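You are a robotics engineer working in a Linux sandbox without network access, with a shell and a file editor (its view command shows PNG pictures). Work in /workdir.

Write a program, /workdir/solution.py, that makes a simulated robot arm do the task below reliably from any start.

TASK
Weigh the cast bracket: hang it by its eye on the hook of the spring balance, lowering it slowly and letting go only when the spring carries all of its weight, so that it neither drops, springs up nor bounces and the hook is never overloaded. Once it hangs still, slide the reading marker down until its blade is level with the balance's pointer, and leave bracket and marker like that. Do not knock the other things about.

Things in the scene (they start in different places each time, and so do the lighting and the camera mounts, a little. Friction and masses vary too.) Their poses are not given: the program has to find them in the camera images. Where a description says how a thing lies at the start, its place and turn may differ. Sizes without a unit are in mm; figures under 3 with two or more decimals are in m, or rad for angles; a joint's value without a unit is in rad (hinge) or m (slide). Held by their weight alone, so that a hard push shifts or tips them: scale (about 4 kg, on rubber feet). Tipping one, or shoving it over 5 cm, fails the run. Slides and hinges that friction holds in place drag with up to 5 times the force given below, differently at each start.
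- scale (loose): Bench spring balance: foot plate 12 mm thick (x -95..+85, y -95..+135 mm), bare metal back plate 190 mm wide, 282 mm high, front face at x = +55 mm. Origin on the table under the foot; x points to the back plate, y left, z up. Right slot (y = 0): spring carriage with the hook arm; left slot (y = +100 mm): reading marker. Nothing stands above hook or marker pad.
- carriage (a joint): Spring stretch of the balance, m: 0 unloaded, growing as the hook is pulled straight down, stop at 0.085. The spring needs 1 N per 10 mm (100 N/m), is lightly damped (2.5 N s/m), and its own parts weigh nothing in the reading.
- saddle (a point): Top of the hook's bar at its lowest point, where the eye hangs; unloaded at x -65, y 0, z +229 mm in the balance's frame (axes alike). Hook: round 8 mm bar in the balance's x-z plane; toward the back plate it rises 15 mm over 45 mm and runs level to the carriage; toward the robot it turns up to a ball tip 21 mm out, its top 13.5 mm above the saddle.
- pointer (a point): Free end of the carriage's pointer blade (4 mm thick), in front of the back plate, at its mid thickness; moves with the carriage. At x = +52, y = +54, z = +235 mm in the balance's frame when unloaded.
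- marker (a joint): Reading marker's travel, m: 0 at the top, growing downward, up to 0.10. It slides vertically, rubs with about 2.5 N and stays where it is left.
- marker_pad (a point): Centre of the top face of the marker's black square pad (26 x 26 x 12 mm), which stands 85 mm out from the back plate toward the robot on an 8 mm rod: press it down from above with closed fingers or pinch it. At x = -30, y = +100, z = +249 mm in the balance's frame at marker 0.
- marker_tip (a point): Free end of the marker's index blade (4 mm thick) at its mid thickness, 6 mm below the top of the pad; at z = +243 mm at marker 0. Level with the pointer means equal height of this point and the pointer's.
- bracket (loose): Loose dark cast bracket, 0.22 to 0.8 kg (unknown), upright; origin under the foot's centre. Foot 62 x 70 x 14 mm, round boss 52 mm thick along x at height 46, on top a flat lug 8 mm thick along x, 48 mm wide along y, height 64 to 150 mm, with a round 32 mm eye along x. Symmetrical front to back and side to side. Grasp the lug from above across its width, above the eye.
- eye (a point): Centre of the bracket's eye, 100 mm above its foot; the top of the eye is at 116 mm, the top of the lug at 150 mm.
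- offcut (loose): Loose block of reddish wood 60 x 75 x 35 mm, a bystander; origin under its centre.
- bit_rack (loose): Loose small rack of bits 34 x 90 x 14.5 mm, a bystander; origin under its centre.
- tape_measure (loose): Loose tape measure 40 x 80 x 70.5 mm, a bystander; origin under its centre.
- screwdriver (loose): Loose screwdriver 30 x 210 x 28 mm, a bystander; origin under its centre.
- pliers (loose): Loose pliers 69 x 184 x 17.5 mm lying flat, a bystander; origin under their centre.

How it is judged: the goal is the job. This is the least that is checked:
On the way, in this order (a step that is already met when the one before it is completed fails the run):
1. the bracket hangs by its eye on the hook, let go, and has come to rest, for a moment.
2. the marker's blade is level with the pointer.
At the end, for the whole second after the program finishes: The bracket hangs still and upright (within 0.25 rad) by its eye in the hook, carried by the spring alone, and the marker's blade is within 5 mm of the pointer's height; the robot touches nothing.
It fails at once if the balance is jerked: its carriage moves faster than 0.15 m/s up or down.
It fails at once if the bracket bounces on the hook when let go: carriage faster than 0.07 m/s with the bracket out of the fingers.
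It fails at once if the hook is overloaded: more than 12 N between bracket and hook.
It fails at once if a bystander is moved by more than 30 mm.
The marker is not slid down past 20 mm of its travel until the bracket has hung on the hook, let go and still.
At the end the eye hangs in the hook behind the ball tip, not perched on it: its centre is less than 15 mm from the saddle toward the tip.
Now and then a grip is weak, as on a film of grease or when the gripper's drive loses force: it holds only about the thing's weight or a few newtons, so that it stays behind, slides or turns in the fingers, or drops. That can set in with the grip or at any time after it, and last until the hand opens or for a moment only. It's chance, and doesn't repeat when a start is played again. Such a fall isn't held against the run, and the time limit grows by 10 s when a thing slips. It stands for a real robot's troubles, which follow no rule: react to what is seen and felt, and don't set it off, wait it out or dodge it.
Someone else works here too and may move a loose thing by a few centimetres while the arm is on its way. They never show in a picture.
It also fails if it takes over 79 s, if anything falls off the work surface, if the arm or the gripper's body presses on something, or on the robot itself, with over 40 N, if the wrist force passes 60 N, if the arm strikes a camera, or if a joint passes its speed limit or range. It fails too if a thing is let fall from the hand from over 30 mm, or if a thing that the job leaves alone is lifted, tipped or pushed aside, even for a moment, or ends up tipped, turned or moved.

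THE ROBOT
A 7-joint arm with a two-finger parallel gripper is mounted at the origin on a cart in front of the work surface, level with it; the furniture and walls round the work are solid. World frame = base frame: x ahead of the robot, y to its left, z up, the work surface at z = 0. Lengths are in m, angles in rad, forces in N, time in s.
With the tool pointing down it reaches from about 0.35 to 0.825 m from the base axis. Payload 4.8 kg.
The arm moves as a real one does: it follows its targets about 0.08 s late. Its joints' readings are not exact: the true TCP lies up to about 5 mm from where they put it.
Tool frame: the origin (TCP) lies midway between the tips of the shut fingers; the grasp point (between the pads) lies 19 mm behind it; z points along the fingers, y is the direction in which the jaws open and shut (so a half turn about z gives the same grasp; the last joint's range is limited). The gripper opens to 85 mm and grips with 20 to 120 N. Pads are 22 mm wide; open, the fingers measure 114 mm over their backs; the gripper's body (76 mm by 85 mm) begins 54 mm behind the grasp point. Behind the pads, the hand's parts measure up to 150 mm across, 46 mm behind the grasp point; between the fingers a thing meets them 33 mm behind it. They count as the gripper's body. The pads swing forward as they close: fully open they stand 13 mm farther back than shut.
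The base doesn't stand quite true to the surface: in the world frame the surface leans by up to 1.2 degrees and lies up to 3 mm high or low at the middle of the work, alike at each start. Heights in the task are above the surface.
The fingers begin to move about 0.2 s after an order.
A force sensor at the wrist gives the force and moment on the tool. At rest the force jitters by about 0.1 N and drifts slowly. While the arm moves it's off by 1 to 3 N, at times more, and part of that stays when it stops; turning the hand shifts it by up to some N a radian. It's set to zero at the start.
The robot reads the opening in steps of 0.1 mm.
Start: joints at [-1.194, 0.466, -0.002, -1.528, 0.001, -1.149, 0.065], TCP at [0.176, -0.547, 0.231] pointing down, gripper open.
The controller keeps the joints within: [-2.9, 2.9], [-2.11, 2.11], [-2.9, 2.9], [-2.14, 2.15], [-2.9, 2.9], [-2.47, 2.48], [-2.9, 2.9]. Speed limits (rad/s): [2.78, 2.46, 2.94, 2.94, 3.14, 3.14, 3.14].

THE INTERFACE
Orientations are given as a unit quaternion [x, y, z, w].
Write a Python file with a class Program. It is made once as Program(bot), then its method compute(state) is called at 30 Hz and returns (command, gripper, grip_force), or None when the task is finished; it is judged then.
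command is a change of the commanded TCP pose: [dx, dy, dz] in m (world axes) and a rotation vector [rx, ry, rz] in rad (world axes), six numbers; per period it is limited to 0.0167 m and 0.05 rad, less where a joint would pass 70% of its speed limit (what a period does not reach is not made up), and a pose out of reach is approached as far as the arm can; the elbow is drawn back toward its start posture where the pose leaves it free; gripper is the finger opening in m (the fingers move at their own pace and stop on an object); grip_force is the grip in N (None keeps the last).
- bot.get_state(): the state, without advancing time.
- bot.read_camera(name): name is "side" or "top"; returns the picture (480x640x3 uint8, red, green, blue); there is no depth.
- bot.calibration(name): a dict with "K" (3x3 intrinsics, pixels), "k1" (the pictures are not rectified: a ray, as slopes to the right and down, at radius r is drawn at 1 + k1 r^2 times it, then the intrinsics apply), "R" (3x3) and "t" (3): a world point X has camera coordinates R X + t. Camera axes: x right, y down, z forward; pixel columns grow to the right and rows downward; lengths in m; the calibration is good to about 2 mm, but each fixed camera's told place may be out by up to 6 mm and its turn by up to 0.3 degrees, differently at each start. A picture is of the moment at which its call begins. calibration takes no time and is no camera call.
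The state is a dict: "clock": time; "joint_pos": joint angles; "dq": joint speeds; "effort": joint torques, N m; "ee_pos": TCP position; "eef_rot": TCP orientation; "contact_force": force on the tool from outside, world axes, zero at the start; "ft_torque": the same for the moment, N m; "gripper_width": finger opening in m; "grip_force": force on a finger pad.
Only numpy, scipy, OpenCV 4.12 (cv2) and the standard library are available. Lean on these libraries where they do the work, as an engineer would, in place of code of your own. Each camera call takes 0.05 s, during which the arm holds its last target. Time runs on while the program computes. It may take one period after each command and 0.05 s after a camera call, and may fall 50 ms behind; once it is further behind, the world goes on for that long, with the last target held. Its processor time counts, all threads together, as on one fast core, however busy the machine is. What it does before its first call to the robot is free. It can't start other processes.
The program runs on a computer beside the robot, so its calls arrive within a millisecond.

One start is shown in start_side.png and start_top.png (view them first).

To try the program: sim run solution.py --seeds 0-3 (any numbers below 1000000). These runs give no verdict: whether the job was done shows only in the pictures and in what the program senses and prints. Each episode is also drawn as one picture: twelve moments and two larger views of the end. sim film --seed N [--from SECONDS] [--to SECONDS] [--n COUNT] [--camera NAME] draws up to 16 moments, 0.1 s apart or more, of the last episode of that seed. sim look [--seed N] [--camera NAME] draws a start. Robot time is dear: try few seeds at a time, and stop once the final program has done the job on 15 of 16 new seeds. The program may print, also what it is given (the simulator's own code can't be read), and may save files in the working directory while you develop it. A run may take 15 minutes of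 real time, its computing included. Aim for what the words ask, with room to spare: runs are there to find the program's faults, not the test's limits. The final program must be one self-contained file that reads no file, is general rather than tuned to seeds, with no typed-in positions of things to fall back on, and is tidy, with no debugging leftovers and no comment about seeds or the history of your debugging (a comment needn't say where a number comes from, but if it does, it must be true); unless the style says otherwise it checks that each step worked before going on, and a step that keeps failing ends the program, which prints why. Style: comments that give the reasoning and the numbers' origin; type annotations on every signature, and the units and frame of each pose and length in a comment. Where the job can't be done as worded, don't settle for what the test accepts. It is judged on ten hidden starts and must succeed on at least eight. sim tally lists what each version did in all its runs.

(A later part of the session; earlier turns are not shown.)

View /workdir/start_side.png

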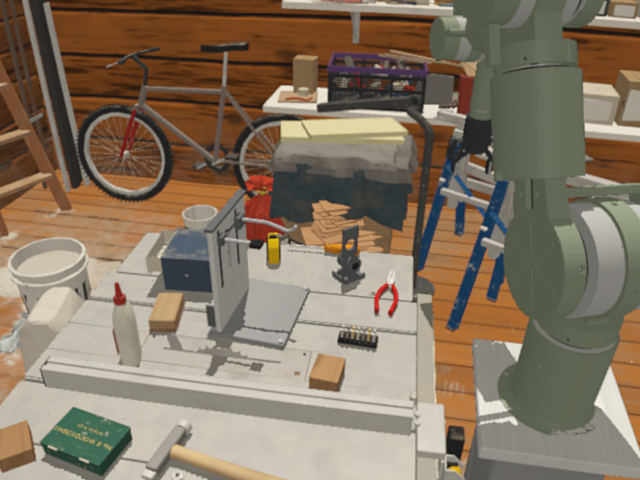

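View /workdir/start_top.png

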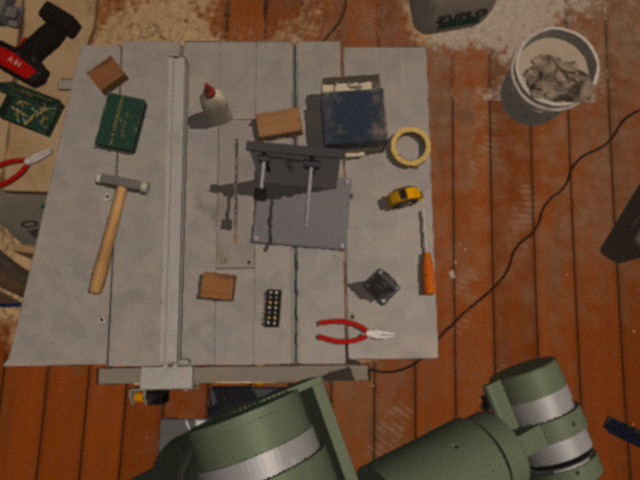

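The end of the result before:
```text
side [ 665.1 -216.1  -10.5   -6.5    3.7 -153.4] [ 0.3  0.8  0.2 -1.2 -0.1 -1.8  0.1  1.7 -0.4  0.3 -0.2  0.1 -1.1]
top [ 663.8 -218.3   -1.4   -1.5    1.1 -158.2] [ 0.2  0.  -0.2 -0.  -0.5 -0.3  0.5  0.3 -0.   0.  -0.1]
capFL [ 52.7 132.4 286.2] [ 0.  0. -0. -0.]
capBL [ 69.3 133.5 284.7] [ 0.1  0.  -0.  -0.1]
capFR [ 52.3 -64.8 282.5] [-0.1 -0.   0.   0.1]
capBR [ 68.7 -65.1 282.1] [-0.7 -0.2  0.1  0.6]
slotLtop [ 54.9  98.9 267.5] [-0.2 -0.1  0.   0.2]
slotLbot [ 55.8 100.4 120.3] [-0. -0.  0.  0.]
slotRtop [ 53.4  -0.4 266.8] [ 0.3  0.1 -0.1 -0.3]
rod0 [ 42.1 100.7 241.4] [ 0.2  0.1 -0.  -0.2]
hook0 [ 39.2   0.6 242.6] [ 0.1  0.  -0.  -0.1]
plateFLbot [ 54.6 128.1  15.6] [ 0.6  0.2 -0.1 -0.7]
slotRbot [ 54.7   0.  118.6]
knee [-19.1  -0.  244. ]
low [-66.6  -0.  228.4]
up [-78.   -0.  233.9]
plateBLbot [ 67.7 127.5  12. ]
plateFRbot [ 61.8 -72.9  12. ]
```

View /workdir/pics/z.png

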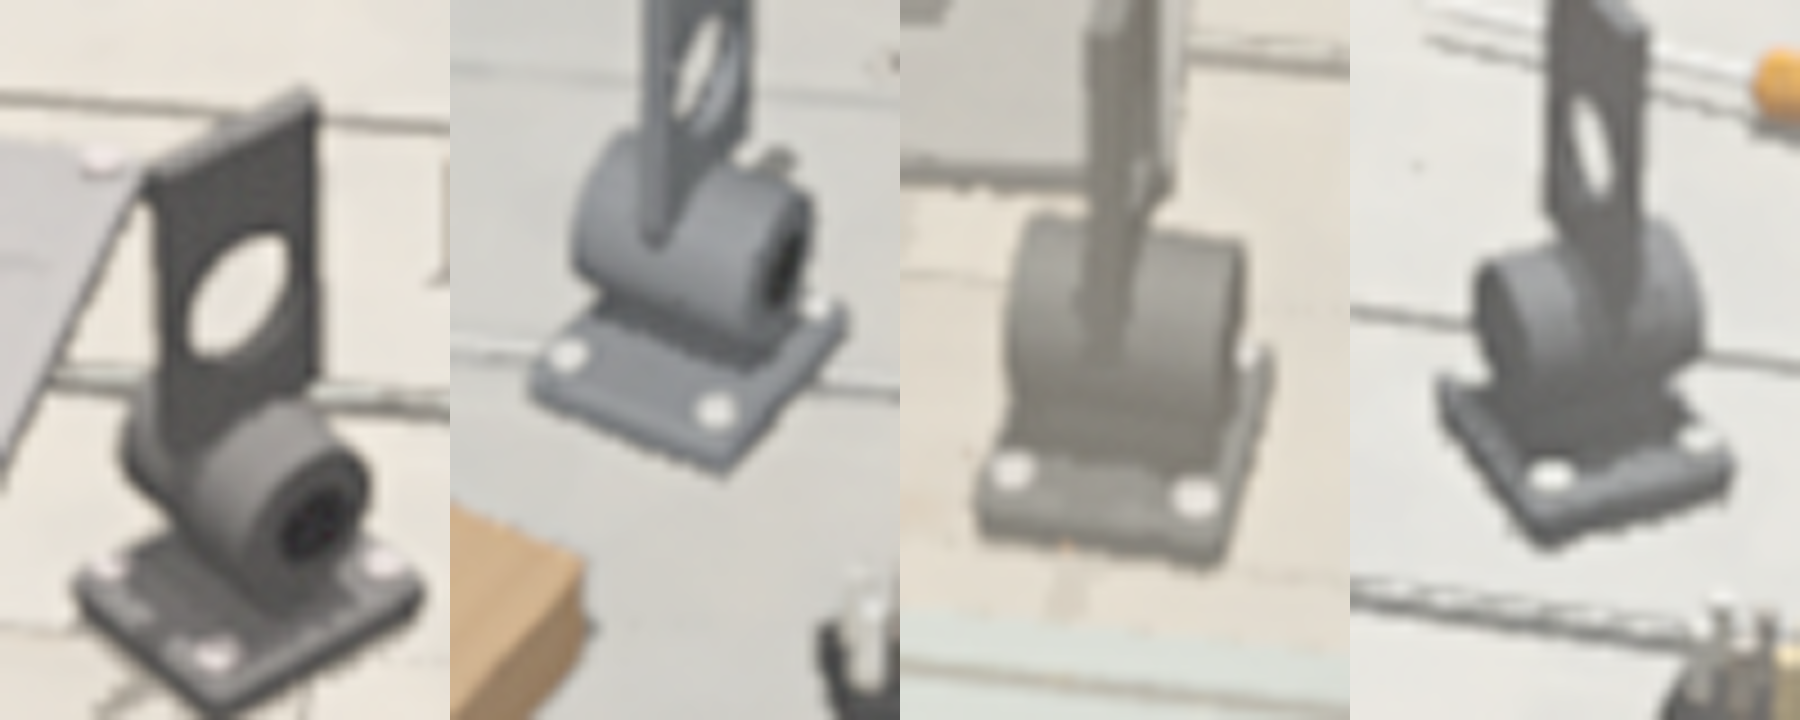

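```bash
cd /workdir; cat > dev/vis.py <<'E'
from __future__ import annotations
import itertools
from collections.abc import Callable, Generator, Sequence
from dataclasses import dataclass
from typing import Any, NamedTuple

import cv2
import numpy as np
from scipy.ndimage import map_coordinates
from scipy.optimize import least_squares
from scipy.spatial.transform import Rotation

cv2.setNumThreads(1)
Array = np.ndarray
MM = 1e-3


class Pose(NamedTuple):
    p: Array
    R: Array

    def at(self, points: Array | Sequence[float]) -> Array:
        return np.asarray(points) @ self.R.T + self.p

    def times(self, other: Pose) -> Pose:
        return Pose(self.at(other.p), self.R @ other.R)

    def inverse(self) -> Pose:
        return Pose(-self.p @ self.R, self.R.T)

    def moved(self, shift: Sequence[float], turn: Sequence[float] = (0, 0, 0)) -> Pose:
        return Pose(self.at(shift), self.R @ rotation(turn))


def rotation(rotvec: Array | Sequence[float]) -> Array:
    return cv2.Rodrigues(np.asarray(rotvec, float))[0]

WORLD = Pose(np.zeros(3), np.eye(3))

def placed(base: Pose, v: Sequence[float]) -> Pose:
    return base.moved((v[0], v[1], 0), (0, 0, v[2]))


@dataclass(frozen=True)
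class Camera:
    K: Array
    k1: float
    pose: Pose

    def project(self, points: Array) -> Array:
        local = (points - self.pose.p) @ self.pose.R
        slope = local[..., :2] / local[..., 2:]
        slope = slope * (1 + self.k1 * (slope**2).sum(-1, keepdims=True))
        return slope * self.K.diagonal()[:2] + self.K[:2, 2]

    def nudged(self, v: Array) -> Camera:
        return Camera(self.K, self.k1, self.pose.moved(v[:3], v[3:]))


class Part(NamedTuple):
    corners: Array
    shade: int

DARK, BRIGHT, EITHER = 1, -1, 0

def box(x, y, z, shade) -> Part:
    return Part(np.array(list(itertools.product(x, y, z))) * MM, shade)

def bar(a, b, radius, shade) -> Part:
    a, b = np.array(a, float), np.array(b, float)
    u = np.cross(b - a, (0, 1, 0)); u /= np.linalg.norm(u)
    angle = np.linspace(0, 2 * np.pi, 24, endpoint=False)[:, None]
    ring = radius * (np.cos(angle) * u + np.sin(angle) * (0, 1, 0))
    return Part(np.vstack([a + ring, b + ring]) * MM, shade)

D=dict(capx0=52,capx1=69,capy0=-64,capy1=134,capz0=280,capz1=286,py0=-60,py1=130,px1=67,sw=2.5,sz0=119,sz1=267,hz=240,sadz=225,rz=243,bossr=24,webx=20,weby=14,
       cbx=39,cby=16,cbz0=224,cbz1=256,mbx=42,mby=12,mbz0=231,mbz1=255,fz0=0)
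def models(D):
    g=type('G',(),D)
    MARKER=[box((-43,-17),(87,113),(237,249),DARK), bar((-17,100,g.rz),(g.mbx,100,g.rz),4,BRIGHT)]
    HOOK=[bar((-20,0,g.hz),(g.cbx,0,g.hz),4,BRIGHT), bar((-65,0,g.sadz),(-20,0,g.hz),4,BRIGHT), bar((-86,0,237),(-72,0,226),4,BRIGHT)]
    FRAME=[box((g.mbx,55),(100-g.mby,100+g.mby),(g.mbz0,g.mbz1),EITHER),box((g.cbx,55),(-g.cby,g.cby),(g.cbz0,g.cbz1),EITHER),
       box((g.capx0,g.capx1),(g.capy0,g.capy1),(g.capz0,g.capz1),EITHER),
       box((54.5,55),(100-g.sw,100+g.sw),(g.sz0,g.sz1),DARK),box((54.5,55),(-g.sw,g.sw),(g.sz0,g.sz1),DARK),
       box((55,g.px1),(g.py0,g.py1),(12,g.capz0),EITHER), box((-95,85),(-95,135),(g.fz0,12),EITHER)]
    BRACKET=[box((-4,4),(-24,24),(64,150),DARK),bar((-26,0,46),(26,0,46),g.bossr,DARK),box((-31,31),(-35,35),(0,14),DARK),box((-g.webx,g.webx),(-g.weby,g.weby),(14,46),DARK)]
    return MARKER+HOOK+FRAME,BRACKET
BALANCE,BRACKET=models(D)


class Outline(NamedTuple):
    points: Array
    normals: Array
    shade: Array
    src: Array = None


def outline(parts, pose, camera, merged=False, step=2.0) -> Outline:
    hulls = []
    for part in parts:
        px = camera.project(pose.at(part.corners))
        order = cv2.convexHull(px.astype(np.float32), returnPoints=False)[:, 0]
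        side = np.roll(px[order], -1, 0) - px[order]
        length = np.linalg.norm(side, axis=1) + 1e-9
        normal = np.c_[side[:, 1], -side[:, 0]] / length[:, None]
        hulls.append((order, length, normal, (normal * px[order]).sum(1)))
    pieces = []
    for i, (part, (order, length, normal, _)) in enumerate(zip(parts, hulls)):
        run = np.r_[0, np.cumsum(length)]
        along = np.arange(step / 2, run[-1], step)
        k = np.searchsorted(run, along) - 1
        share = ((along - run[k]) / length[k])[:, None]
        a, b = order[k], np.roll(order, -1)[k]
        points = part.corners[a] * (1 - share) + part.corners[b] * share
        px = camera.project(pose.at(points))
        free = np.ones(len(px), bool)
        for j, (_, _, n, offset) in enumerate(hulls):
            if j < i or (merged and j > i):
                free &= (px @ n.T - offset).max(1) > 1.0
        pieces.append((points[free], normal[k][free], np.full(free.sum(), part.shade), np.c_[np.full(len(a),i),a,b,share][free]))
    return Outline(*map(np.concatenate, zip(*pieces)))


class Picture:
    def __init__(self, frames):
        self.rgb = np.mean(frames, axis=0, dtype=np.float32)
        self.grey = self.rgb.mean(2)
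        self.grad = self.gradient(0.6)
        self.broad = self.gradient(1.3)
    def gradient(self, sigma):
        g = cv2.GaussianBlur(self.grey, (0, 0), sigma)
        level = cv2.GaussianBlur(self.grey, (0, 0), 2.5) + 20
        return np.dstack(cv2.spatialGradient(g)) if 0 else np.dstack([cv2.Sobel(g, -1, 1, 0, scale=1/8), cv2.Sobel(g, -1, 0, 1, scale=1/8)]) / level[..., None]


def contrast(grad, px, line):
    """px [..., n, 2]"""
    flat = px.reshape(-1, px.shape[-2], 2).astype(np.float32)
    g = cv2.remap(grad, flat, None, cv2.INTER_LINEAR)
    across = (g * line.normals).sum(-1).reshape(px.shape[:-1])
    return np.where(line.shade == EITHER, np.abs(across), across * line.shade)

EDGE = 0.04
def score(picture, px, line):
    return np.tanh(contrast(picture.broad, px, line) / EDGE).mean(-1)


class Match(NamedTuple):
    points: Array
    normals: Array
    offset: Array
    weight: Array
    src: Array
    def misfit(self, pose, camera):
        return ((camera.project(pose.at(self.points)) * self.normals).sum(1) - self.offset) * self.weight


def match(picture, line, pose, camera, reach) -> Match:
    px = camera.project(pose.at(line.points))
    steps = np.arange(-reach, reach + 0.01, 0.5)
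    c = contrast(picture.grad, px + steps[:, None, None] * line.normals, line)
    peak = (c[1:-1] > c[:-2]) & (c[1:-1] >= c[2:])
    merit = np.where(peak, c[1:-1], 0) * np.exp(-(steps[1:-1, None] / reach)**2)
    k, n = merit.argmax(0) + 1, np.arange(len(px))
    lo, mid, hi = c[k - 1, n], c[k, n], c[k + 1, n]
    found = merit.max(0) > 0.015
    shift = steps[k] + 0.25 * (hi - lo) / np.maximum(2 * mid - lo - hi, 1e-6)
    weight = np.tanh(mid / EDGE) * found
    return Match(line.points, line.normals, (px * line.normals).sum(1) + shift * found, weight, line.src)


def fit(scene, start, spread, pictures, reaches=(5, 3, 2, 2)):
    """scene(v) -> list of (name, camera, parts, pose, merged)"""
    u = np.zeros(len(start))
    for reach in reaches:
        matches = [match(pictures[n], outline(parts, pose, cam, mg), pose, cam, reach) for n, cam, parts, pose, mg in scene(start + u * spread)]
        def residual(u):
            r = np.concatenate([m.misfit(s[3], s[1]) for m, s in zip(matches, scene(start + u * spread))])
            c = 0.25*reach
            return np.r_[np.sign(r) * c * np.sqrt(np.log1p((r / c)**2)) / 1.0, u]
        u = least_squares(residual, u, method='lm', max_nfev=4*(len(u)+1), xtol=1e-2, ftol=1e-3).x
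    v = start + u * spread
    q = [np.mean((m.weight > 0.3) & (np.abs(m.misfit(s[3], s[1])) < m.weight * 1.0)) for m, s in zip(matches, scene(v))]
    return v, q, matches


def dark_spots(picture, camera, height, size, count):
    cell = 3 * MM
    x, y = np.meshgrid(np.arange(0.25, 0.9, cell), np.arange(-0.55, 0.45, cell), indexing='ij')
    px = camera.project(np.dstack([x, y, np.full_like(x, height)]))
    plan = np.log(cv2.remap(picture.rgb.max(2), px.astype(np.float32), None, cv2.INTER_LINEAR, borderMode=cv2.BORDER_REPLICATE) + 10)
    n = int(size / cell) // 2 * 2 + 1
    spot = cv2.blur(plan, (2 * n - 1,) * 2) - cv2.blur(plan, (n, n))
    i, j = np.nonzero(spot == cv2.dilate(spot, np.ones((n, n))))
    best = np.argsort(-spot[i, j])[:count]
    return np.c_[x[i, j], y[i, j]][best]


def sweep(parts, poses, views, reach, step, merged):
    """best of poses, each shifted over a square of +-reach"""
    ticks = np.arange(-reach, reach + step / 2, step)
    grid = np.array([(a, b, 0) for a in ticks for b in ticks])
    best = (-1, None)
    for pose in poses:
        shifts = grid @ pose.R.T
        total = 0
        for picture, camera in views:
            line = outline(parts, pose, camera, merged, step=4.0)
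            slide = camera.project(pose.at(line.points.mean(0)) + shifts) - camera.project(pose.at(line.points.mean(0)))
            total = total + score(picture, camera.project(pose.at(line.points)) + slide[:, None], line) / len(views)
        k = total.argmax()
        if total[k] > best[0]:
            best = (total[k], pose.moved(grid[k]))
    return best

def flat(pose): return np.array([*pose.p[:2], np.arctan2(pose.R[1,0], pose.R[0,0])])

def survey(pics, cams, log=print):
    import time; t0=time.process_time()
    top = [(pics['top'], cams['top'])]
    pad = np.array([-30, 100, 0]) * MM
    yaws = np.arange(-0.6, 0.61, 0.06)
    cands = dark_spots(pics['top'], cams['top'], 0.249, 0.026, 10)
    res = [sweep(BALANCE, [placed(WORLD, (*c, a)).moved(-pad) for a in yaws], top, 0.004, 0.004, False) for c in cands]
    order = np.argsort([-r[0] for r in res]); bal = res[order[0]][1]
    t1=time.process_time()
    s2, bal_side = sweep(BALANCE, [placed(bal,(0,0,a)) for a in (-.03,0,.03)], [(pics['side'], cams['side'])], 0.033, 0.003, False)
    gap = (bal.p - bal_side.p) @ cams['side'].pose.R
    spread = np.r_[.05,.05,.5, .002,.01,.01, np.tile([.003]*3+[.0025]*3,2)]
    def unpack(v):
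        surface = WORLD.moved((.55,-.1,v[3]), (v[4],v[5],0)).moved((-.55,.1,0))
        return surface, {'side': cams['side'].nudged(v[6:12]), 'top': cams['top'].nudged(v[12:18])}
    def scene(v):
        surface, c = unpack(v)
        out = [(n, c[n], BALANCE, placed(surface, v[:3]), False) for n in c]
        if len(v) > 18: out += [(n, c[n], BRACKET, placed(surface, v[18:]), True) for n in c]
        return out
    start = np.r_[flat(bal), np.zeros(15)]
    first = start.copy(); first[6:9] = gap
    v, q, _ = fit2(scene, start, first, spread, pics, (4,3,2))
    t2=time.process_time()
    surface, c = unpack(v)
    views = [(pics[n], c[n]) for n in c]
    cands = dark_spots(pics['top'], c['top'], 0.03, 0.06, 6)
    res2 = [sweep(BRACKET, [placed(surface, (*k, a)) for a in np.arange(-1.5, 1.6, 0.2)], views, 0.024, 0.004, True) for k in cands]
    o2 = np.argsort([-r[0] for r in res2]); br = flat(surface.inverse().times(res2[o2[0]][1]))
    t3=time.process_time()
    v, q, m = fit2(scene, np.r_[start, br], np.r_[v, br], np.r_[spread, .05,.05,.5], pics, (3,2,2))
    t4=time.process_time()
    log('bal', order[0], np.round([res[k][0] for k in order[:2]],2), round(s2,2), 'br', o2[0], np.round([res2[k][0] for k in o2[:2]],2), np.round(q,2), 't', np.round(np.diff([t0,t1,t2,t3,t4]),2))
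    return v, scene, m

def fit2(scene, prior, first, spread, pictures, reaches):
    u = (first - prior) / spread
    for reach in reaches:
        matches = [match(pictures[n], outline(parts, pose, cam, mg), pose, cam, reach) for n, cam, parts, pose, mg in scene(prior + u * spread)]
        def residual(u):
            r = np.concatenate([m.misfit(s[3], s[1]) for m, s in zip(matches, scene(prior + u * spread))])
            c = 0.25*reach
            return np.r_[np.sign(r) * c * np.sqrt(np.log1p((r / c)**2)), u]
        u = least_squares(residual, u, max_nfev=5).x
    v = prior + u * spread
    q = [np.mean((m.weight > 0.3) & (np.abs(m.misfit(s[3], s[1])) < m.weight * 1.0)) for m, s in zip(matches, scene(v))]
    return v, q, matches

def mkcam(c): return Camera(c['K'], c['k1'], Pose(c['t'], c['R']).inverse())
E
cat > dev/t1.py <<'E'
import os; os.environ['OPENBLAS_NUM_THREADS']='1'
import sys,pickle; sys.path.insert(0,'dev')
from vis import *
np.set_printoptions(precision=1,suppress=True,linewidth=200)
def draw(pic,items,box,z=4):
    im=cv2.resize(pic.rgb[box[1]:box[3],box[0]:box[2],::-1].astype(np.uint8),None,fx=z,fy=z,interpolation=cv2.INTER_CUBIC)
    for n,cam,parts,pose,mg in items:
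        for p in cam.project(pose.at(outline(parts,pose,cam,mg).points)):
            cv2.circle(im,tuple(np.round((p-box[:2]+.5)*z-.5).astype(int)),1,(0,255,0),-1)
    return im
if __name__=='__main__':
  V=[];ims=[];store=[]
  for s in range(14):
    d=pickle.load(open(f'data/s{s}.pkl','rb'))
    pics={c:Picture(d[c]) for c in('side','top')}; cams={c:mkcam(d[c+'_cal']) for c in pics}
    with np.printoptions(precision=2): v,scene,m=survey(pics,cams)
    V.append(v); sc=scene(v); store.append(sc)
    ims.append(np.hstack([draw(pics[n],[i for i in sc if i[0]==n],b) for n,b in (('side',(180,170,410,400)),('top',(170,100,400,330)))]))
  V=np.array(V);print(V*1e3);print(V.mean(0)*1e3,V.std(0)*1e3)
  pickle.dump(store,open('data/fits.pkl','wb'))
  for k in range(7): cv2.imwrite(f'pics/o{k}.png',np.vstack(ims[2*k:2*k+2]))
E
python3 dev/t1.py
```

View /workdir/pics/o5.png

```text
bal 1 [0.7  0.34] 0.7 br 0 [0.91 0.56] [0.77 0.71 0.78 0.87] t [0.38 0.08 0.15 0.09]
bal 1 [0.74 0.4 ] 0.61 br 0 [0.96 0.49] [0.65 0.78 0.9  0.96] t [0.37 0.08 0.15 0.09]
bal 1 [0.78 0.41] 0.76 br 0 [0.9  0.56] [0.77 0.77 0.76 0.8 ] t [0.37 0.08 0.16 0.09]
bal 1 [0.73 0.41] 0.69 br 0 [0.96 0.56] [0.74 0.81 0.79 1.  ] t [0.38 0.08 0.15 0.09]
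bal 1 [0.7  0.35] 0.67 br 0 [0.97 0.7 ] [0.69 0.76 0.77 0.96] t [0.38 0.08 0.16 0.1 ]
bal 1 [0.82 0.4 ] 0.68 br 0 [0.98 0.61] [0.68 0.81 0.57 1.  ] t [0.38 0.08 0.16 0.09]
bal 1 [0.73 0.39] 0.65 br 0 [0.97 0.59] [0.69 0.71 0.87 0.98] t [0.38 0.08 0.15 0.09]
bal 0 [0.77 0.38] 0.65 br 0 [0.97 0.65] [0.67 0.71 0.74 0.91] t [0.37 0.08 0.15 0.1 ]
bal 1 [0.87 0.4 ] 0.66 br 0 [0.94 0.57] [0.79 0.9  0.85 0.94] t [0.37 0.08 0.16 0.09]
bal 2 [0.41 0.36] 0.37 br 0 [0.66 0.56] [0.32 0.3  0.21 0.62] t [0.37 0.08 0.15 0.09]
bal 1 [0.72 0.36] 0.68 br 0 [0.88 0.51] [0.76 0.82 0.86 0.98] t [0.38 0.08 0.15 0.09]
bal 1 [0.78 0.39] 0.7 br 0 [0.8  0.52] [0.72 0.75 0.77 0.83] t [0.37 0.08 0.15 0.09]
bal 1 [0.75 0.34] 0.69 br 0 [0.93 0.56] [0.7  0.79 0.63 0.98] t [0.37 0.08 0.15 0.09]
bal 1 [0.74 0.33] 0.74 br 0 [0.88 0.53] [0.79 0.85 0.61 1.  ] t [0.38 0.08 0.15 0.09]
[[ 686.5 -125.4 -192.1    1.5   -0.7   15.3   -1.8   -2.1    0.3    2.8   -0.     0.1   -0.9    2.7    4.5   -1.    -2.    -1.2  516.3 -300.8  224.6]
 [ 676.6  -64.4  178.7   -1.6   -2.    21.1   -0.7   -0.3   -2.6   -1.7   -0.3   -0.4    2.1   -0.    -1.9    2.3    3.3   -0.2  447.1 -161.6  362.8]
 [ 662.2 -212.7 -163.8   -0.    12.5   12.    -0.6   -1.9    0.3    1.5    1.2   -0.1   -1.1    1.     1.2    0.8   -0.4   -1.6  445.  -137.2 -326.4]
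 [ 649.8 -111.7   36.2    2.9    4.3   13.    -0.5    2.9    3.7   -0.9    0.7   -0.3   -1.4    1.     2.     0.2   -2.7   -0.6  486.3 -203.5 -145.4]
 [ 692.9 -164.5 -167.7   -0.1    8.    15.3    0.8   -0.6   -0.2    0.1    2.2    1.    -0.4   -0.6    0.6    1.5    0.3   -1.8  462.4 -240.6 -259.6]
 [ 689.2 -138.2  -82.7    0.6    3.2    9.    -0.3   -0.     0.9   -1.     1.9    1.    -0.7    0.6    0.7    0.5    0.2   -2.5  527.2  -53.4 -700.5]
 [ 666.7 -105.2  -46.9   -2.    -7.8   11.1   -0.3   -3.1   -2.7    0.5    0.8    1.2    0.6    0.1   -0.4    0.6    1.9   -1.7  485.   -90.7  -75.6]
 [ 663.   -47.7 -102.9    1.7    2.1   10.2    0.3    0.     1.9   -0.1    0.5    0.5   -1.7    0.5    2.8   -0.1   -1.    -0.6  512.1 -209.   616.5]
 [ 607.6 -204.3  115.4    2.8    5.3   14.8   -0.7    3.3    2.    -2.2    0.2    0.8    0.1    1.2    2.3   -0.5   -0.    -1.2  493.5   14.5  -14.1]
 [ 470.6 -208.7  116.6    0.8  -16.    -5.8    5.1    3.9   -0.6   -3.9    3.7    1.4    1.5   -5.8   -0.2    3.5    1.2    0.1  521.9  -61.2 1383.9]
 [ 656.  -178.5 -136.     1.6   13.    12.9   -0.5   -0.4    2.7    1.     1.3   -0.    -2.3    1.4    2.2    0.2   -2.2   -1.5  463.6 -290.4   26.9]
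 [ 652.3 -174.3 -189.4   -0.9    1.2    7.     3.4    0.5   -1.9   -0.3    2.7   -0.4    1.1   -3.9   -0.7    4.     0.9    0.6  427.    45.5 -116.4]
 [ 604.8  -65.8 -127.5    0.6    2.2   18.1   -0.9    1.8    2.    -1.5    1.3    0.7   -0.5    0.8   -1.4    0.9   -0.8   -2.1  432.5 -320.  -330.8]
 [ 648.8 -231.2  -89.8    2.6    5.9   14.5   -2.3    1.     3.    -1.1   -0.6    0.7   -1.4    3.2    3.1   -1.8   -0.6   -1.8  465.2 -267.4 -335.5]]
[ 644.8 -145.2  -60.8    0.7    2.2   12.     0.1    0.4    0.6   -0.5    1.1    0.5   -0.4    0.2    1.1    0.8   -0.1   -1.2  477.5 -162.6   22.2] [ 54.6  58.1 119.1   1.5   7.3   6.    1.9   2.    2.    1.6   1.1   0.6   1.3   2.3   1.8   1.6   1.6   0.9  32.4 114.6 492.7]
```

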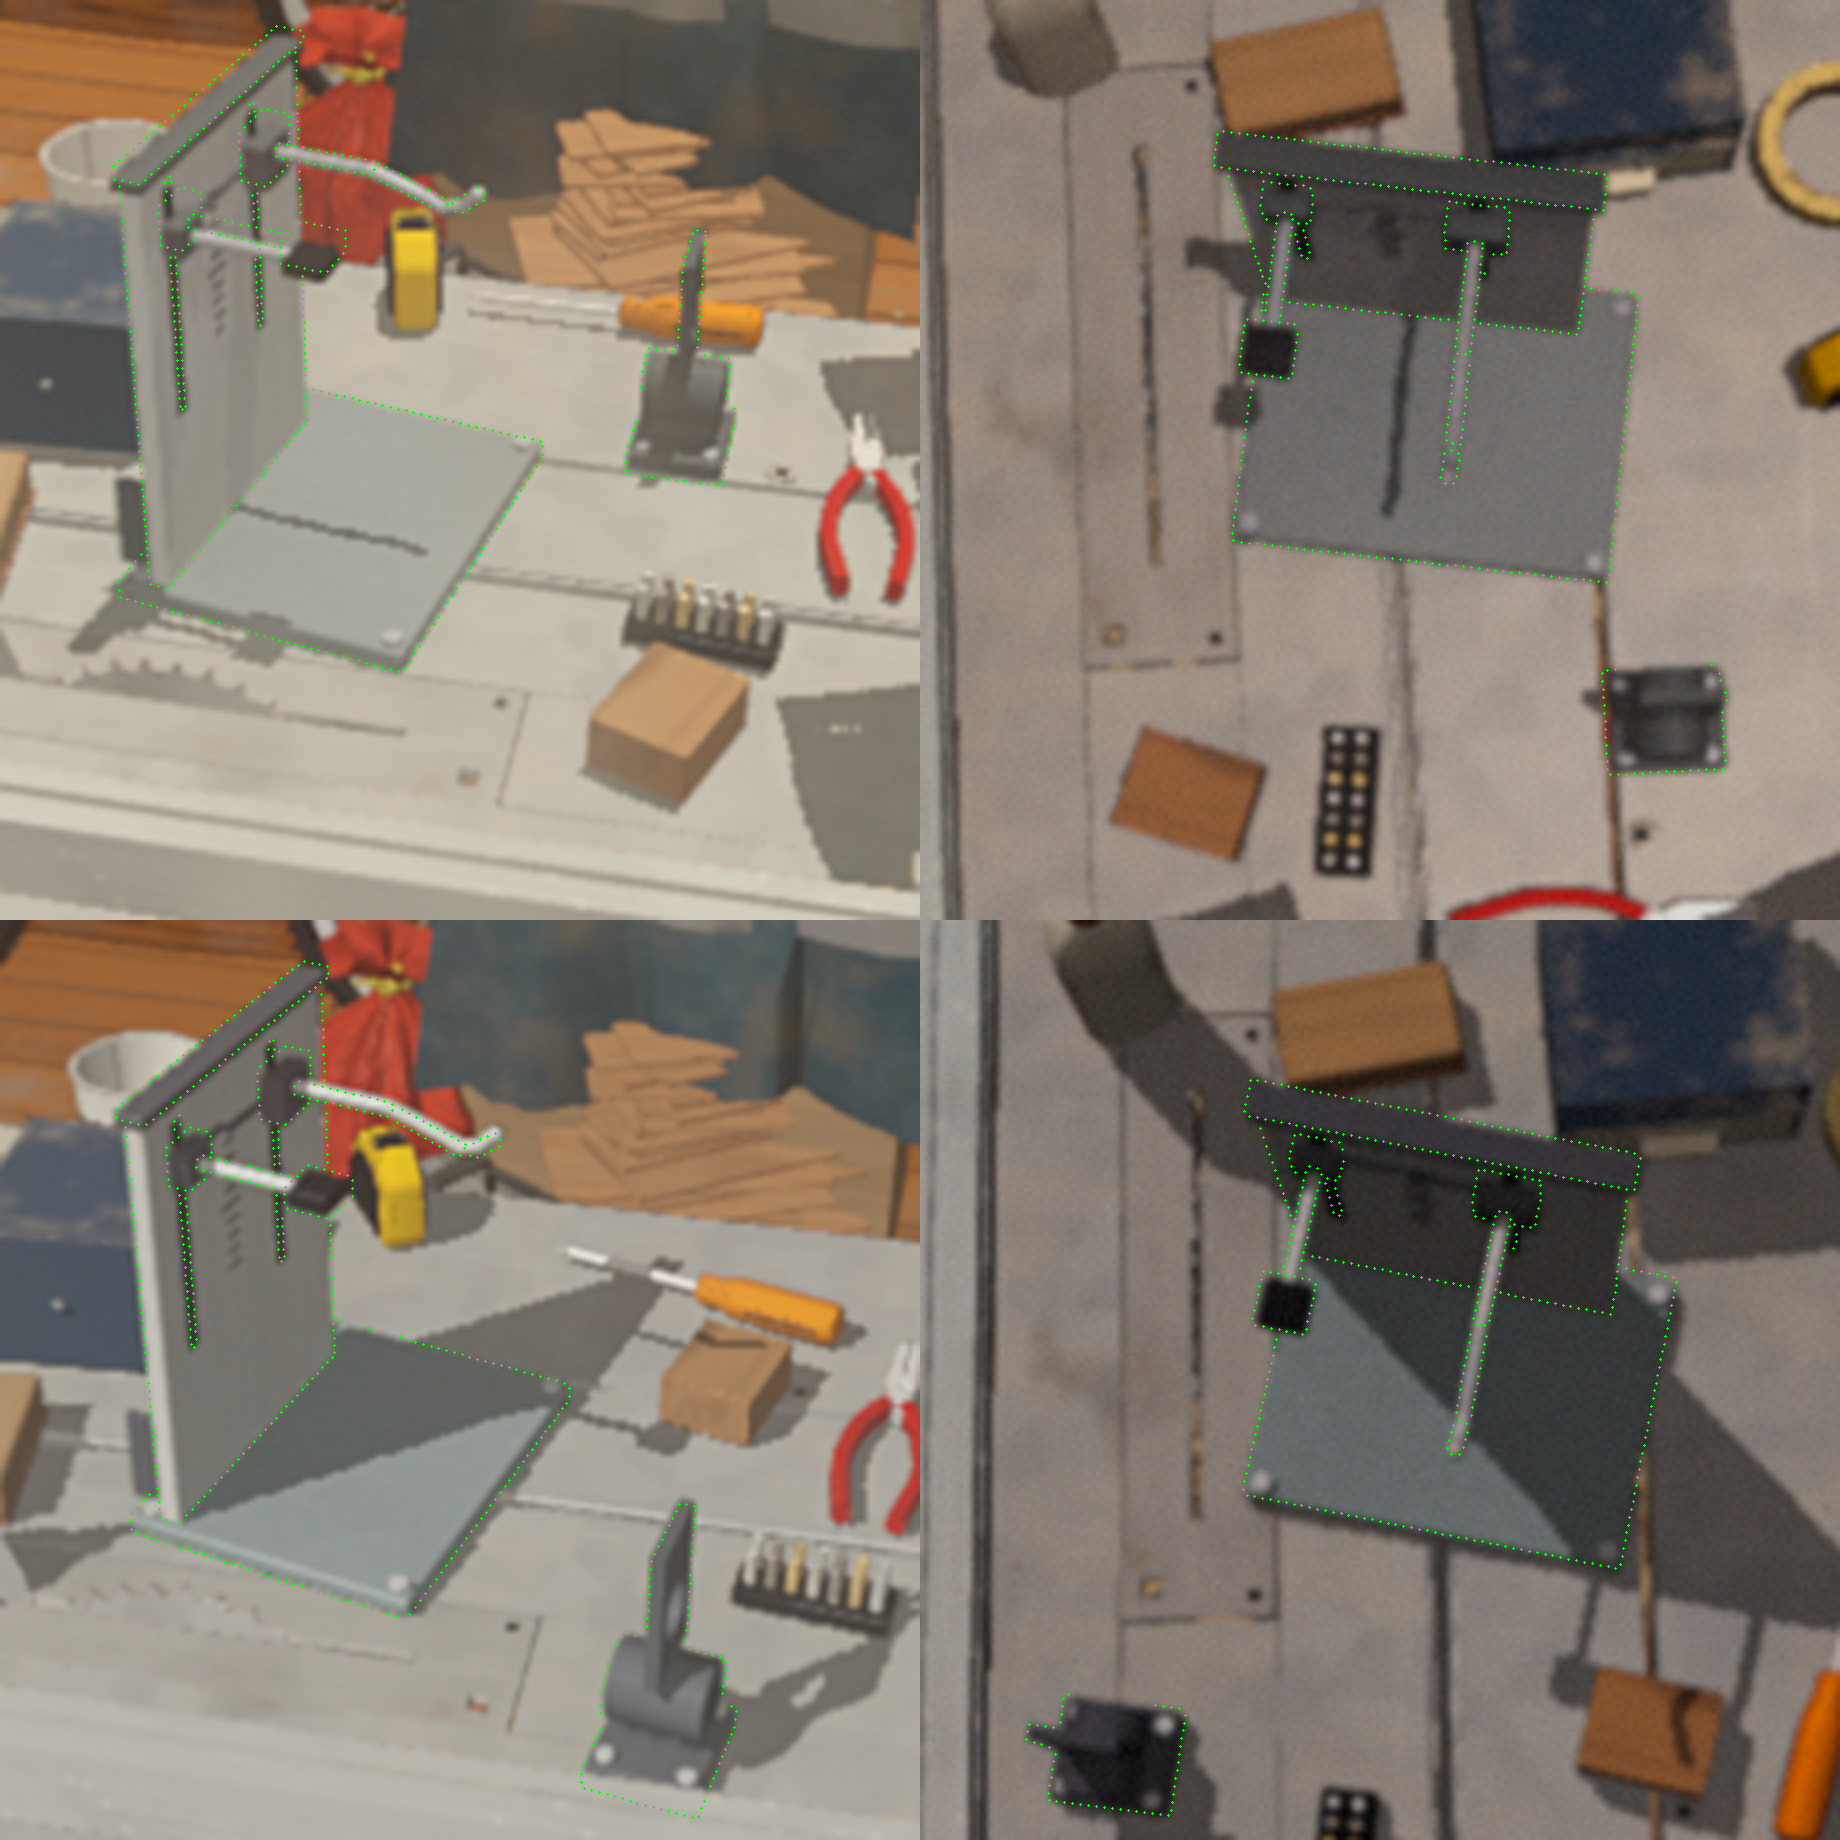

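```bash
cd /workdir; python3 - <<'E'
s=open('dev/vis.py').read()
s=s.replace("return MARKER+HOOK+FRAME,BRACKET\nBALANCE,BRACKET=models(D)","return MARKER+FRAME[:1],HOOK+FRAME[1:],BRACKET\nMARKER,FRAME,BRACKET=models(D)\nBALANCE=MARKER+FRAME")
a=s.index('def dark_spots'); b=s.index('def sweep')
s=s[:a]+'''def candidates(picture, camera, height, patches, yaws, count):
    cell, half = 3 * MM, 45
    x, y = np.meshgrid(np.arange(0.25, 0.9, cell), np.arange(-0.55, 0.45, cell), indexing='ij')
    px = camera.project(np.dstack([x, y, np.full_like(x, height)]))
    plan = np.log(cv2.remap(picture.rgb.max(2), px.astype(np.float32), None, cv2.INTER_LINEAR, borderMode=cv2.BORDER_REPLICATE) + 10)
    sigma = patches[1]
    plan = np.tanh((plan - cv2.GaussianBlur(plan, (0, 0), sigma / cell)) / 0.15)
    layers = []
    for yaw in yaws:
        stencil = np.zeros((2 * half + 1,) * 2, np.float32)
        for part in patches[0]:
            corners = placed(WORLD, (0, 0, yaw)).at(part.corners)[:, 1::-1] / cell + half
            cv2.fillConvexPoly(stencil, cv2.convexHull(np.int32(np.round(corners))), -part.shade)
        stencil -= cv2.GaussianBlur(stencil, (0, 0), sigma / cell)
        layers.append(cv2.filter2D(plan, -1, stencil))
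    best, turn = np.max(layers, 0), np.asarray(yaws)[np.argmax(layers, 0)]
    peak = best == cv2.dilate(best, np.ones((11, 11)))
    return np.c_[x[peak], y[peak], turn[peak]][np.argsort(-best[peak])[:count]]


'''+s[b:]
s=s.replace("cands = dark_spots(pics['top'], cams['top'], 0.249, 0.026, 10)","cands = candidates(pics['top'], cams['top'], 0.243, (MARKER[:2]+FRAME[:3],.008), yaws, 5)")
s=s.replace("[placed(WORLD, (*c, a)).moved(-pad) for a in yaws], top, 0.004, 0.004","[placed(WORLD, c+(0,0,a)) for a in (-.03,0,.03)], top, 0.012, 0.003")
s=s.replace("dark_spots(pics['top'], c['top'], 0.03, 0.06, 6)","candidates(pics['top'], c['top'], 0.03, (BRACKET[2:3],.02), [0,.785], 6)[:,:2]")
s=s.replace("np.tile([.003]*3+[.0025]*3,2)]","np.tile([.003]*3+[.0025]*3,2),.01]").replace("np.zeros(15)","np.zeros(16)").replace("len(v) > 18","len(v) > 19").replace("v[18:]","v[19:]")
s=s.replace("out = [(n, c[n], BALANCE, placed(surface, v[:3]), False) for n in c]","out = [(n, c[n], FRAME, placed(surface, v[:3]), False) for n in c]+[(n, c[n], MARKER, placed(surface, v[:3]).moved((0,0,-v[18])), False) for n in c]")
open('dev/vis.py','w').write(s)
E
python3 dev/t1.py
cat > dev/dims.py <<'E'
import os; os.environ['OPENBLAS_NUM_THREADS']='1'
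import sys,pickle; sys.path.insert(0,'dev')
import vis
from vis import *
np.set_printoptions(precision=1,suppress=True,linewidth=200)
data=[]
for s in range(14):
    d=pickle.load(open(f'data/s{s}.pkl','rb'))
    pics={c:Picture(d[c]) for c in('side','top')}; data.append((pics,{c:mkcam(d[c+'_cal']) for c in pics}))
keys=list(D); x=np.array([D[k] for k in keys],float); x0=x.copy()
for it in range(5):
    vis.MARKER,vis.FRAME,vis.BRACKET=models(dict(zip(keys,x))); vis.BALANCE=vis.MARKER+vis.FRAME
    obs=[];V=[]
    for pics,cams in data:
        v,scene,m=survey(pics,cams,log=lambda *a:0);V.append(v)
        for k,mm,sc in zip((1,1,0,0,2,2),m,scene(v)): obs.append((k,mm,sc))
    def f(x):
        M=models(dict(zip(keys,x))); r=[]
        C=[np.array([np.pad(p.corners,((0,48-len(p.corners)),(0,0))) for p in mm]) for mm in M]
        for k,m,sc in obs:
            i,a,b=m.src[:,:3].astype(int).T; sh=m.src[:,3:]
            r.append(m._replace(points=C[k][i,a]*(1-sh)+C[k][i,b]*sh).misfit(sc[3],sc[1]))
        return np.r_[np.concatenate(r),(x-x0)*.15]
    x=least_squares(f,x,loss='cauchy',f_scale=.5,max_nfev=6).x
    print({k:round(float(a),1) for k,a in zip(keys,x)})
V=np.array(V)*1e3;print(V,V.mean(0),V.std(0))
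E
python3 dev/dims.py
```

```text
bal 0 [0.74 0.31] 0.71 br 0 [0.93 0.59] [0.77 0.68 0.65 0.62 0.78 0.89] t [0.11 0.1  0.16 0.11]
bal 0 [0.75 0.48] 0.6 br 0 [0.94 0.54] [0.69 0.8  0.62 0.76 0.88 0.91] t [0.11 0.1  0.15 0.11]
bal 0 [0.77 0.34] 0.76 br 0 [0.92 0.57] [0.83 0.8  0.64 0.68 0.76 0.8 ] t [0.1  0.1  0.15 0.11]
bal 0 [0.77 0.32] 0.69 br 1 [0.95 0.56] [0.81 0.82 0.63 0.77 0.77 1.  ] t [0.11 0.1  0.15 0.11]
bal 0 [0.72 0.32] 0.65 br 1 [0.97 0.71] [0.76 0.77 0.68 0.69 0.75 0.96] t [0.1  0.1  0.15 0.11]
bal 0 [0.83 0.53] 0.68 br 1 [0.98 0.6 ] [0.77 0.84 0.66 0.72 0.56 1.  ] t [0.1  0.1  0.16 0.11]
bal 0 [0.76 0.33] 0.63 br 0 [0.95 0.62] [0.78 0.82 0.64 0.79 0.83 0.98] t [0.11 0.1  0.15 0.12]
bal 0 [0.79 0.37] 0.65 br 1 [0.97 0.68] [0.7  0.74 0.65 0.5  0.72 0.98] t [0.11 0.1  0.16 0.12]
bal 0 [0.84 0.35] 0.66 br 0 [0.95 0.58] [0.77 0.88 0.77 0.86 0.82 0.94] t [0.11 0.1  0.17 0.12]
bal 0 [0.81 0.33] 0.62 br 0 [0.97 0.66] [0.67 0.75 0.88 0.93 0.82 0.92] t [0.11 0.1  0.16 0.11]
bal 0 [0.74 0.3 ] 0.69 br 0 [0.88 0.47] [0.82 0.81 0.72 0.82 0.86 0.98] t [0.11 0.1  0.15 0.11]
bal 0 [0.78 0.35] 0.69 br 0 [0.82 0.52] [0.71 0.74 0.71 0.7  0.77 0.81] t [0.1  0.1  0.15 0.12]
bal 1 [0.77 0.33] 0.7 br 2 [0.86 0.62] [0.66 0.79 0.71 0.66 0.66 0.6 ] t [0.11 0.1  0.16 0.12]
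bal 0 [0.77 0.29] 0.75 br 0 [0.88 0.55] [0.83 0.86 0.71 0.86 0.6  1.  ] t [0.11 0.1  0.15 0.11]
[[ 686.5 -125.5 -191.9    1.4   -1.1   15.5   -1.7   -2.1    0.3    2.7   -0.     0.2   -1.     2.6    4.4   -1.    -1.9   -1.2   -0.6  516.2 -300.8  225.3]
 [ 674.2  -58.4  180.4    1.8    8.6   17.3   -0.6    3.3   -0.2   -0.4   -0.1   -1.4    2.     0.4    1.3    1.5   -0.2    0.6    6.9  446.5 -156.   354.6]
 [ 662.  -212.5 -163.4    0.3   12.9   11.6   -0.5   -1.8    0.2    1.7    1.3   -0.1   -0.9    1.     2.     0.7   -0.5   -1.5    6.8  444.9 -137.1 -328.4]
 [ 649.7 -111.4   36.3    3.2    4.4   13.    -0.3    3.2    3.7   -0.7    0.6   -0.2   -1.2    0.9    2.3    0.    -2.9   -0.4    4.8  486.3 -203.3 -145. ]
 [ 692.8 -164.3 -166.3    0.3    8.3   14.8    1.1   -0.5   -0.3    0.3    2.1    1.1   -0.3   -0.8    1.4    1.4    0.3   -1.6    7.6  462.3 -240.7 -260. ]
 [ 688.9 -138.   -81.8    0.9    2.7    8.9   -0.1    0.3    0.7   -0.7    1.9    1.2   -0.4    0.4    1.4    0.3   -0.    -2.4    8.8  527.   -53.3 -701. ]
 [ 662.3  -94.4  -45.1    3.1    5.8   10.7   -0.5    2.2    3.1    0.8    1.    -0.4   -1.3    1.3    3.4   -0.    -3.5   -0.8    9.2  482.5  -80.9  -82.7]
 [ 662.1  -46.4 -100.4    2.7    5.3    9.4    0.2    1.3    2.1    0.5    0.9    0.7   -1.2    0.6    3.8   -0.5   -2.    -0.8    3.8  511.5 -208.   617.2]
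 [ 607.5 -203.3  115.7    3.2    6.9   14.5   -0.8    4.1    2.2   -1.8    0.2    0.6    0.4    1.2    2.5   -0.6   -0.8   -0.9    1.4  493.4   15.4  -12.5]
 [ 654.6 -246.2  119.9   -0.3    8.9   11.2   -0.9   -1.8   -0.5    3.8   -0.4    0.5   -0.2    1.2    0.8   -1.1   -1.9   -0.3    7.8  517.3  -53.8  -87.9]
 [ 655.9 -178.6 -136.6    1.7   12.4   13.1   -0.5   -0.2    2.5    1.2    1.3    0.1   -2.1    1.4    2.6    0.1   -2.3   -1.5    7.   463.4 -290.5   27.1]
 [ 651.5 -171.5 -189.8    0.     2.4    8.1    3.4    2.1   -0.2   -0.4    2.4   -0.6    0.5   -3.8   -0.9    3.7   -0.7    1.2    1.4  426.8   48.5 -111.7]
 [ 610.6  -79.6 -129.4   -1.1   -2.    14.4    0.2   -0.8   -6.6    0.3    0.5   -1.     5.    -0.9    2.     2.8    4.6    0.4    3.4  433.5 -331.4 -331.5]
 [ 648.7 -230.5  -90.3    2.9    7.2   14.7   -2.5    2.     2.9   -0.5   -0.6    0.5   -0.8    3.2    3.    -1.9   -1.4   -1.6    3.   465.2 -266.8 -333.9]]
[ 657.7 -147.2  -60.2    1.4    5.9   12.7   -0.3    0.8    0.7    0.5    0.8    0.1   -0.1    0.6    2.1    0.4   -0.9   -0.8    5.1  476.9 -161.3  -83.6] [ 24.3  61.7 119.7   1.4   4.2   2.6   1.3   2.    2.5   1.4   0.9   0.7   1.7   1.6   1.3   1.5   1.9   1.    3.   31.8 117.1 315.9]
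{'capx0': 52.9, 'capx1': 69.7, 'capy0': -64.5, 'capy1': 134.1, 'capz0': 279.4, 'capz1': 282.8, 'py0': -58.5, 'py1': 128.3, 'px1': 67.8, 'sw': 5.4, 'sz0': 116.1, 'sz1': 263.2, 'hz': 240.1, 'sadz': 226.2, 'rz': 242.9, 'bossr': 20.1, 'webx': 20.0, 'weby': 14.0, 'cbx': 38.1, 'cby': 15.6, 'cbz0': 221.2, 'cbz1': 254.8, 'mbx': 40.5, 'mby': 11.9, 'mbz0': 232.0, 'mbz1': 252.5, 'fz0': -0.5}
{'capx0': 52.9, 'capx1': 70.3, 'capy0': -64.5, 'capy1': 134.3, 'capz0': 279.7, 'capz1': 280.8, 'py0': -58.1, 'py1': 128.2, 'px1': 67.7, 'sw': 5.5, 'sz0': 115.8, 'sz1': 267.5, 'hz': 240.3, 'sadz': 226.4, 'rz': 242.7, 'bossr': 19.6, 'webx': 20.0, 'weby': 14.0, 'cbx': 38.2, 'cby': 15.3, 'cbz0': 221.1, 'cbz1': 254.2, 'mbx': 40.0, 'mby': 12.4, 'mbz0': 232.3, 'mbz1': 250.5, 'fz0': -0.9}
{'capx0': 52.9, 'capx1': 70.6, 'capy0': -64.5, 'capy1': 134.3, 'capz0': 279.7, 'capz1': 280.3, 'py0': -58.1, 'py1': 128.3, 'px1': 67.6, 'sw': 5.5, 'sz0': 115.7, 'sz1': 263.4, 'hz': 240.3, 'sadz': 226.6, 'rz': 242.6, 'bossr': 19.5, 'webx': 20.0, 'weby': 14.0, 'cbx': 38.2, 'cby': 15.3, 'cbz0': 221.0, 'cbz1': 253.6, 'mbx': 39.9, 'mby': 12.7, 'mbz0': 232.3, 'mbz1': 249.0, 'fz0': -1.1}
{'capx0': 52.9, 'capx1': 70.6, 'capy0': -64.5, 'capy1': 134.3, 'capz0': 279.7, 'capz1': 280.2, 'py0': -58.0, 'py1': 128.3, 'px1': 67.6, 'sw': 5.5, 'sz0': 115.6, 'sz1': 267.5, 'hz': 240.3, 'sadz': 226.6, 'rz': 242.5, 'bossr': 19.6, 'webx': 20.0, 'weby': 14.0, 'cbx': 38.2, 'cby': 15.3, 'cbz0': 220.9, 'cbz1': 253.0, 'mbx': 40.0, 'mby': 12.8, 'mbz0': 232.3, 'mbz1': 247.7, 'fz0': -1.2}
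{'capx0': 53.0, 'capx1': 70.6, 'capy0': -64.5, 'capy1': 134.3, 'capz0': 279.6, 'capz1': 280.1, 'py0': -58.0, 'py1': 128.3, 'px1': 67.6, 'sw': 5.4, 'sz0': 115.5, 'sz1': 263.7, 'hz': 240.3, 'sadz': 226.6, 'rz': 242.3, 'bossr': 19.5, 'webx': 20.0, 'weby': 14.0, 'cbx': 38.2, 'cby': 15.4, 'cbz0': 220.9, 'cbz1': 252.5, 'mbx': 40.0, 'mby': 12.8, 'mbz0': 232.1, 'mbz1': 246.9, 'fz0': -1.4}
[[ 687.5 -127.6 -197.     0.9   -2.1   17.    -1.8   -3.    -0.8    2.8   -0.1   -0.2   -0.5    2.7    4.7   -0.4   -0.9   -1.1   -1.8  516.8 -302.9  225.8]
 [ 673.8  -59.6  180.1    1.9    6.9   17.3    0.     3.2   -0.6   -0.5    0.2   -0.     2.1   -0.2    2.     0.8    0.2    0.1    6.4  445.7 -157.1  358.6]
 [ 662.9 -214.7 -166.    -0.5   10.4   10.    -0.1   -2.5   -0.9    1.6    1.2    0.3   -0.5    0.4    1.4    0.7    0.5   -1.4    5.8  445.2 -138.7 -337.4]
 [ 650.5 -113.3   34.2    3.     1.9   12.9    0.4    2.8    2.7   -0.5    0.1    0.    -0.9    0.1    2.9   -0.    -2.1    0.5    4.4  486.5 -204.9 -149.6]
 [ 693.2 -166.5 -172.3    0.     2.8   14.5    1.5   -0.8   -1.3    0.6    2.2    1.5    0.3   -1.4    1.7    1.3    0.5   -1.5    6.4  462.  -241.5 -264.4]
 [ 689.5 -139.2  -85.8    0.4    1.2    9.     0.4    0.2    0.1   -0.7    1.6    1.7   -0.1   -0.3    0.8    0.1    0.4   -2.     7.7  527.   -54.2 -701.4]
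 [ 662.8  -96.1  -48.4    3.3    3.9   10.4    0.3    1.7    2.3    1.1    0.4   -0.4   -1.     0.5    4.8   -0.1   -2.8    0.4    8.5  483.   -82.3  -85.8]
 [ 662.8  -47.4 -105.8    2.2    3.     8.8    0.7    0.7    1.8    0.2    0.4    0.8   -1.4    0.     3.4   -0.5   -1.3   -0.2    2.5  511.8 -209.1  618.4]
 [ 607.9 -205.8  114.8    2.7    5.2   14.3   -0.6    3.8    0.7   -1.5    0.3    1.1    1.5    0.7    2.4   -0.7    0.    -1.1    0.7  493.6   13.5  -17.1]
 [ 651.8 -248.2  113.9    0.4    6.3   17.5   -1.3   -2.6   -1.8    3.8    1.1    0.9    0.4    1.9    3.7   -0.7   -1.2   -2.1    7.   515.9  -55.9  -94.3]
 [ 656.3 -180.4 -140.7    1.3    9.9   13.4    0.4   -0.7    1.8    1.     0.8    1.    -2.     0.4    2.5   -0.2   -1.4   -1.     6.2  463.5 -292.2   24.4]
 [ 650.2 -171.6 -192.5    0.4    1.8   11.     4.3    3.1   -0.3   -0.4    2.7    1.2    0.9   -4.8   -0.7    3.    -0.9    0.7    1.2  425.6   47.7 -115.9]
 [ 605.1  -66.8 -128.     0.9    2.3   15.5   -0.3    1.4    1.3   -1.4    1.3    1.    -0.3    0.4    0.1    0.6   -0.2   -1.9    0.7  432.3 -320.9 -339.5]
 [ 648.8 -232.7  -96.1    2.8    5.    13.2   -1.5    1.7    1.6   -0.2   -0.7    1.4   -0.1    2.2    3.7   -2.3   -0.6   -1.2    2.7  465.2 -268.5 -350.9]] [ 657.4 -147.8  -63.5    1.4    4.2   13.2    0.2    0.6    0.5    0.4    0.8    0.7   -0.1    0.2    2.4    0.1   -0.7   -0.9    4.2  476.7 -161.9  -87.8] [ 25.3  63.2 120.3   1.2   3.3   2.9   1.4   2.2   1.4   1.5   0.9   0.6   1.1   1.7   1.6   1.2   1.    0.9   3.   32.1 116.  318.6]
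```

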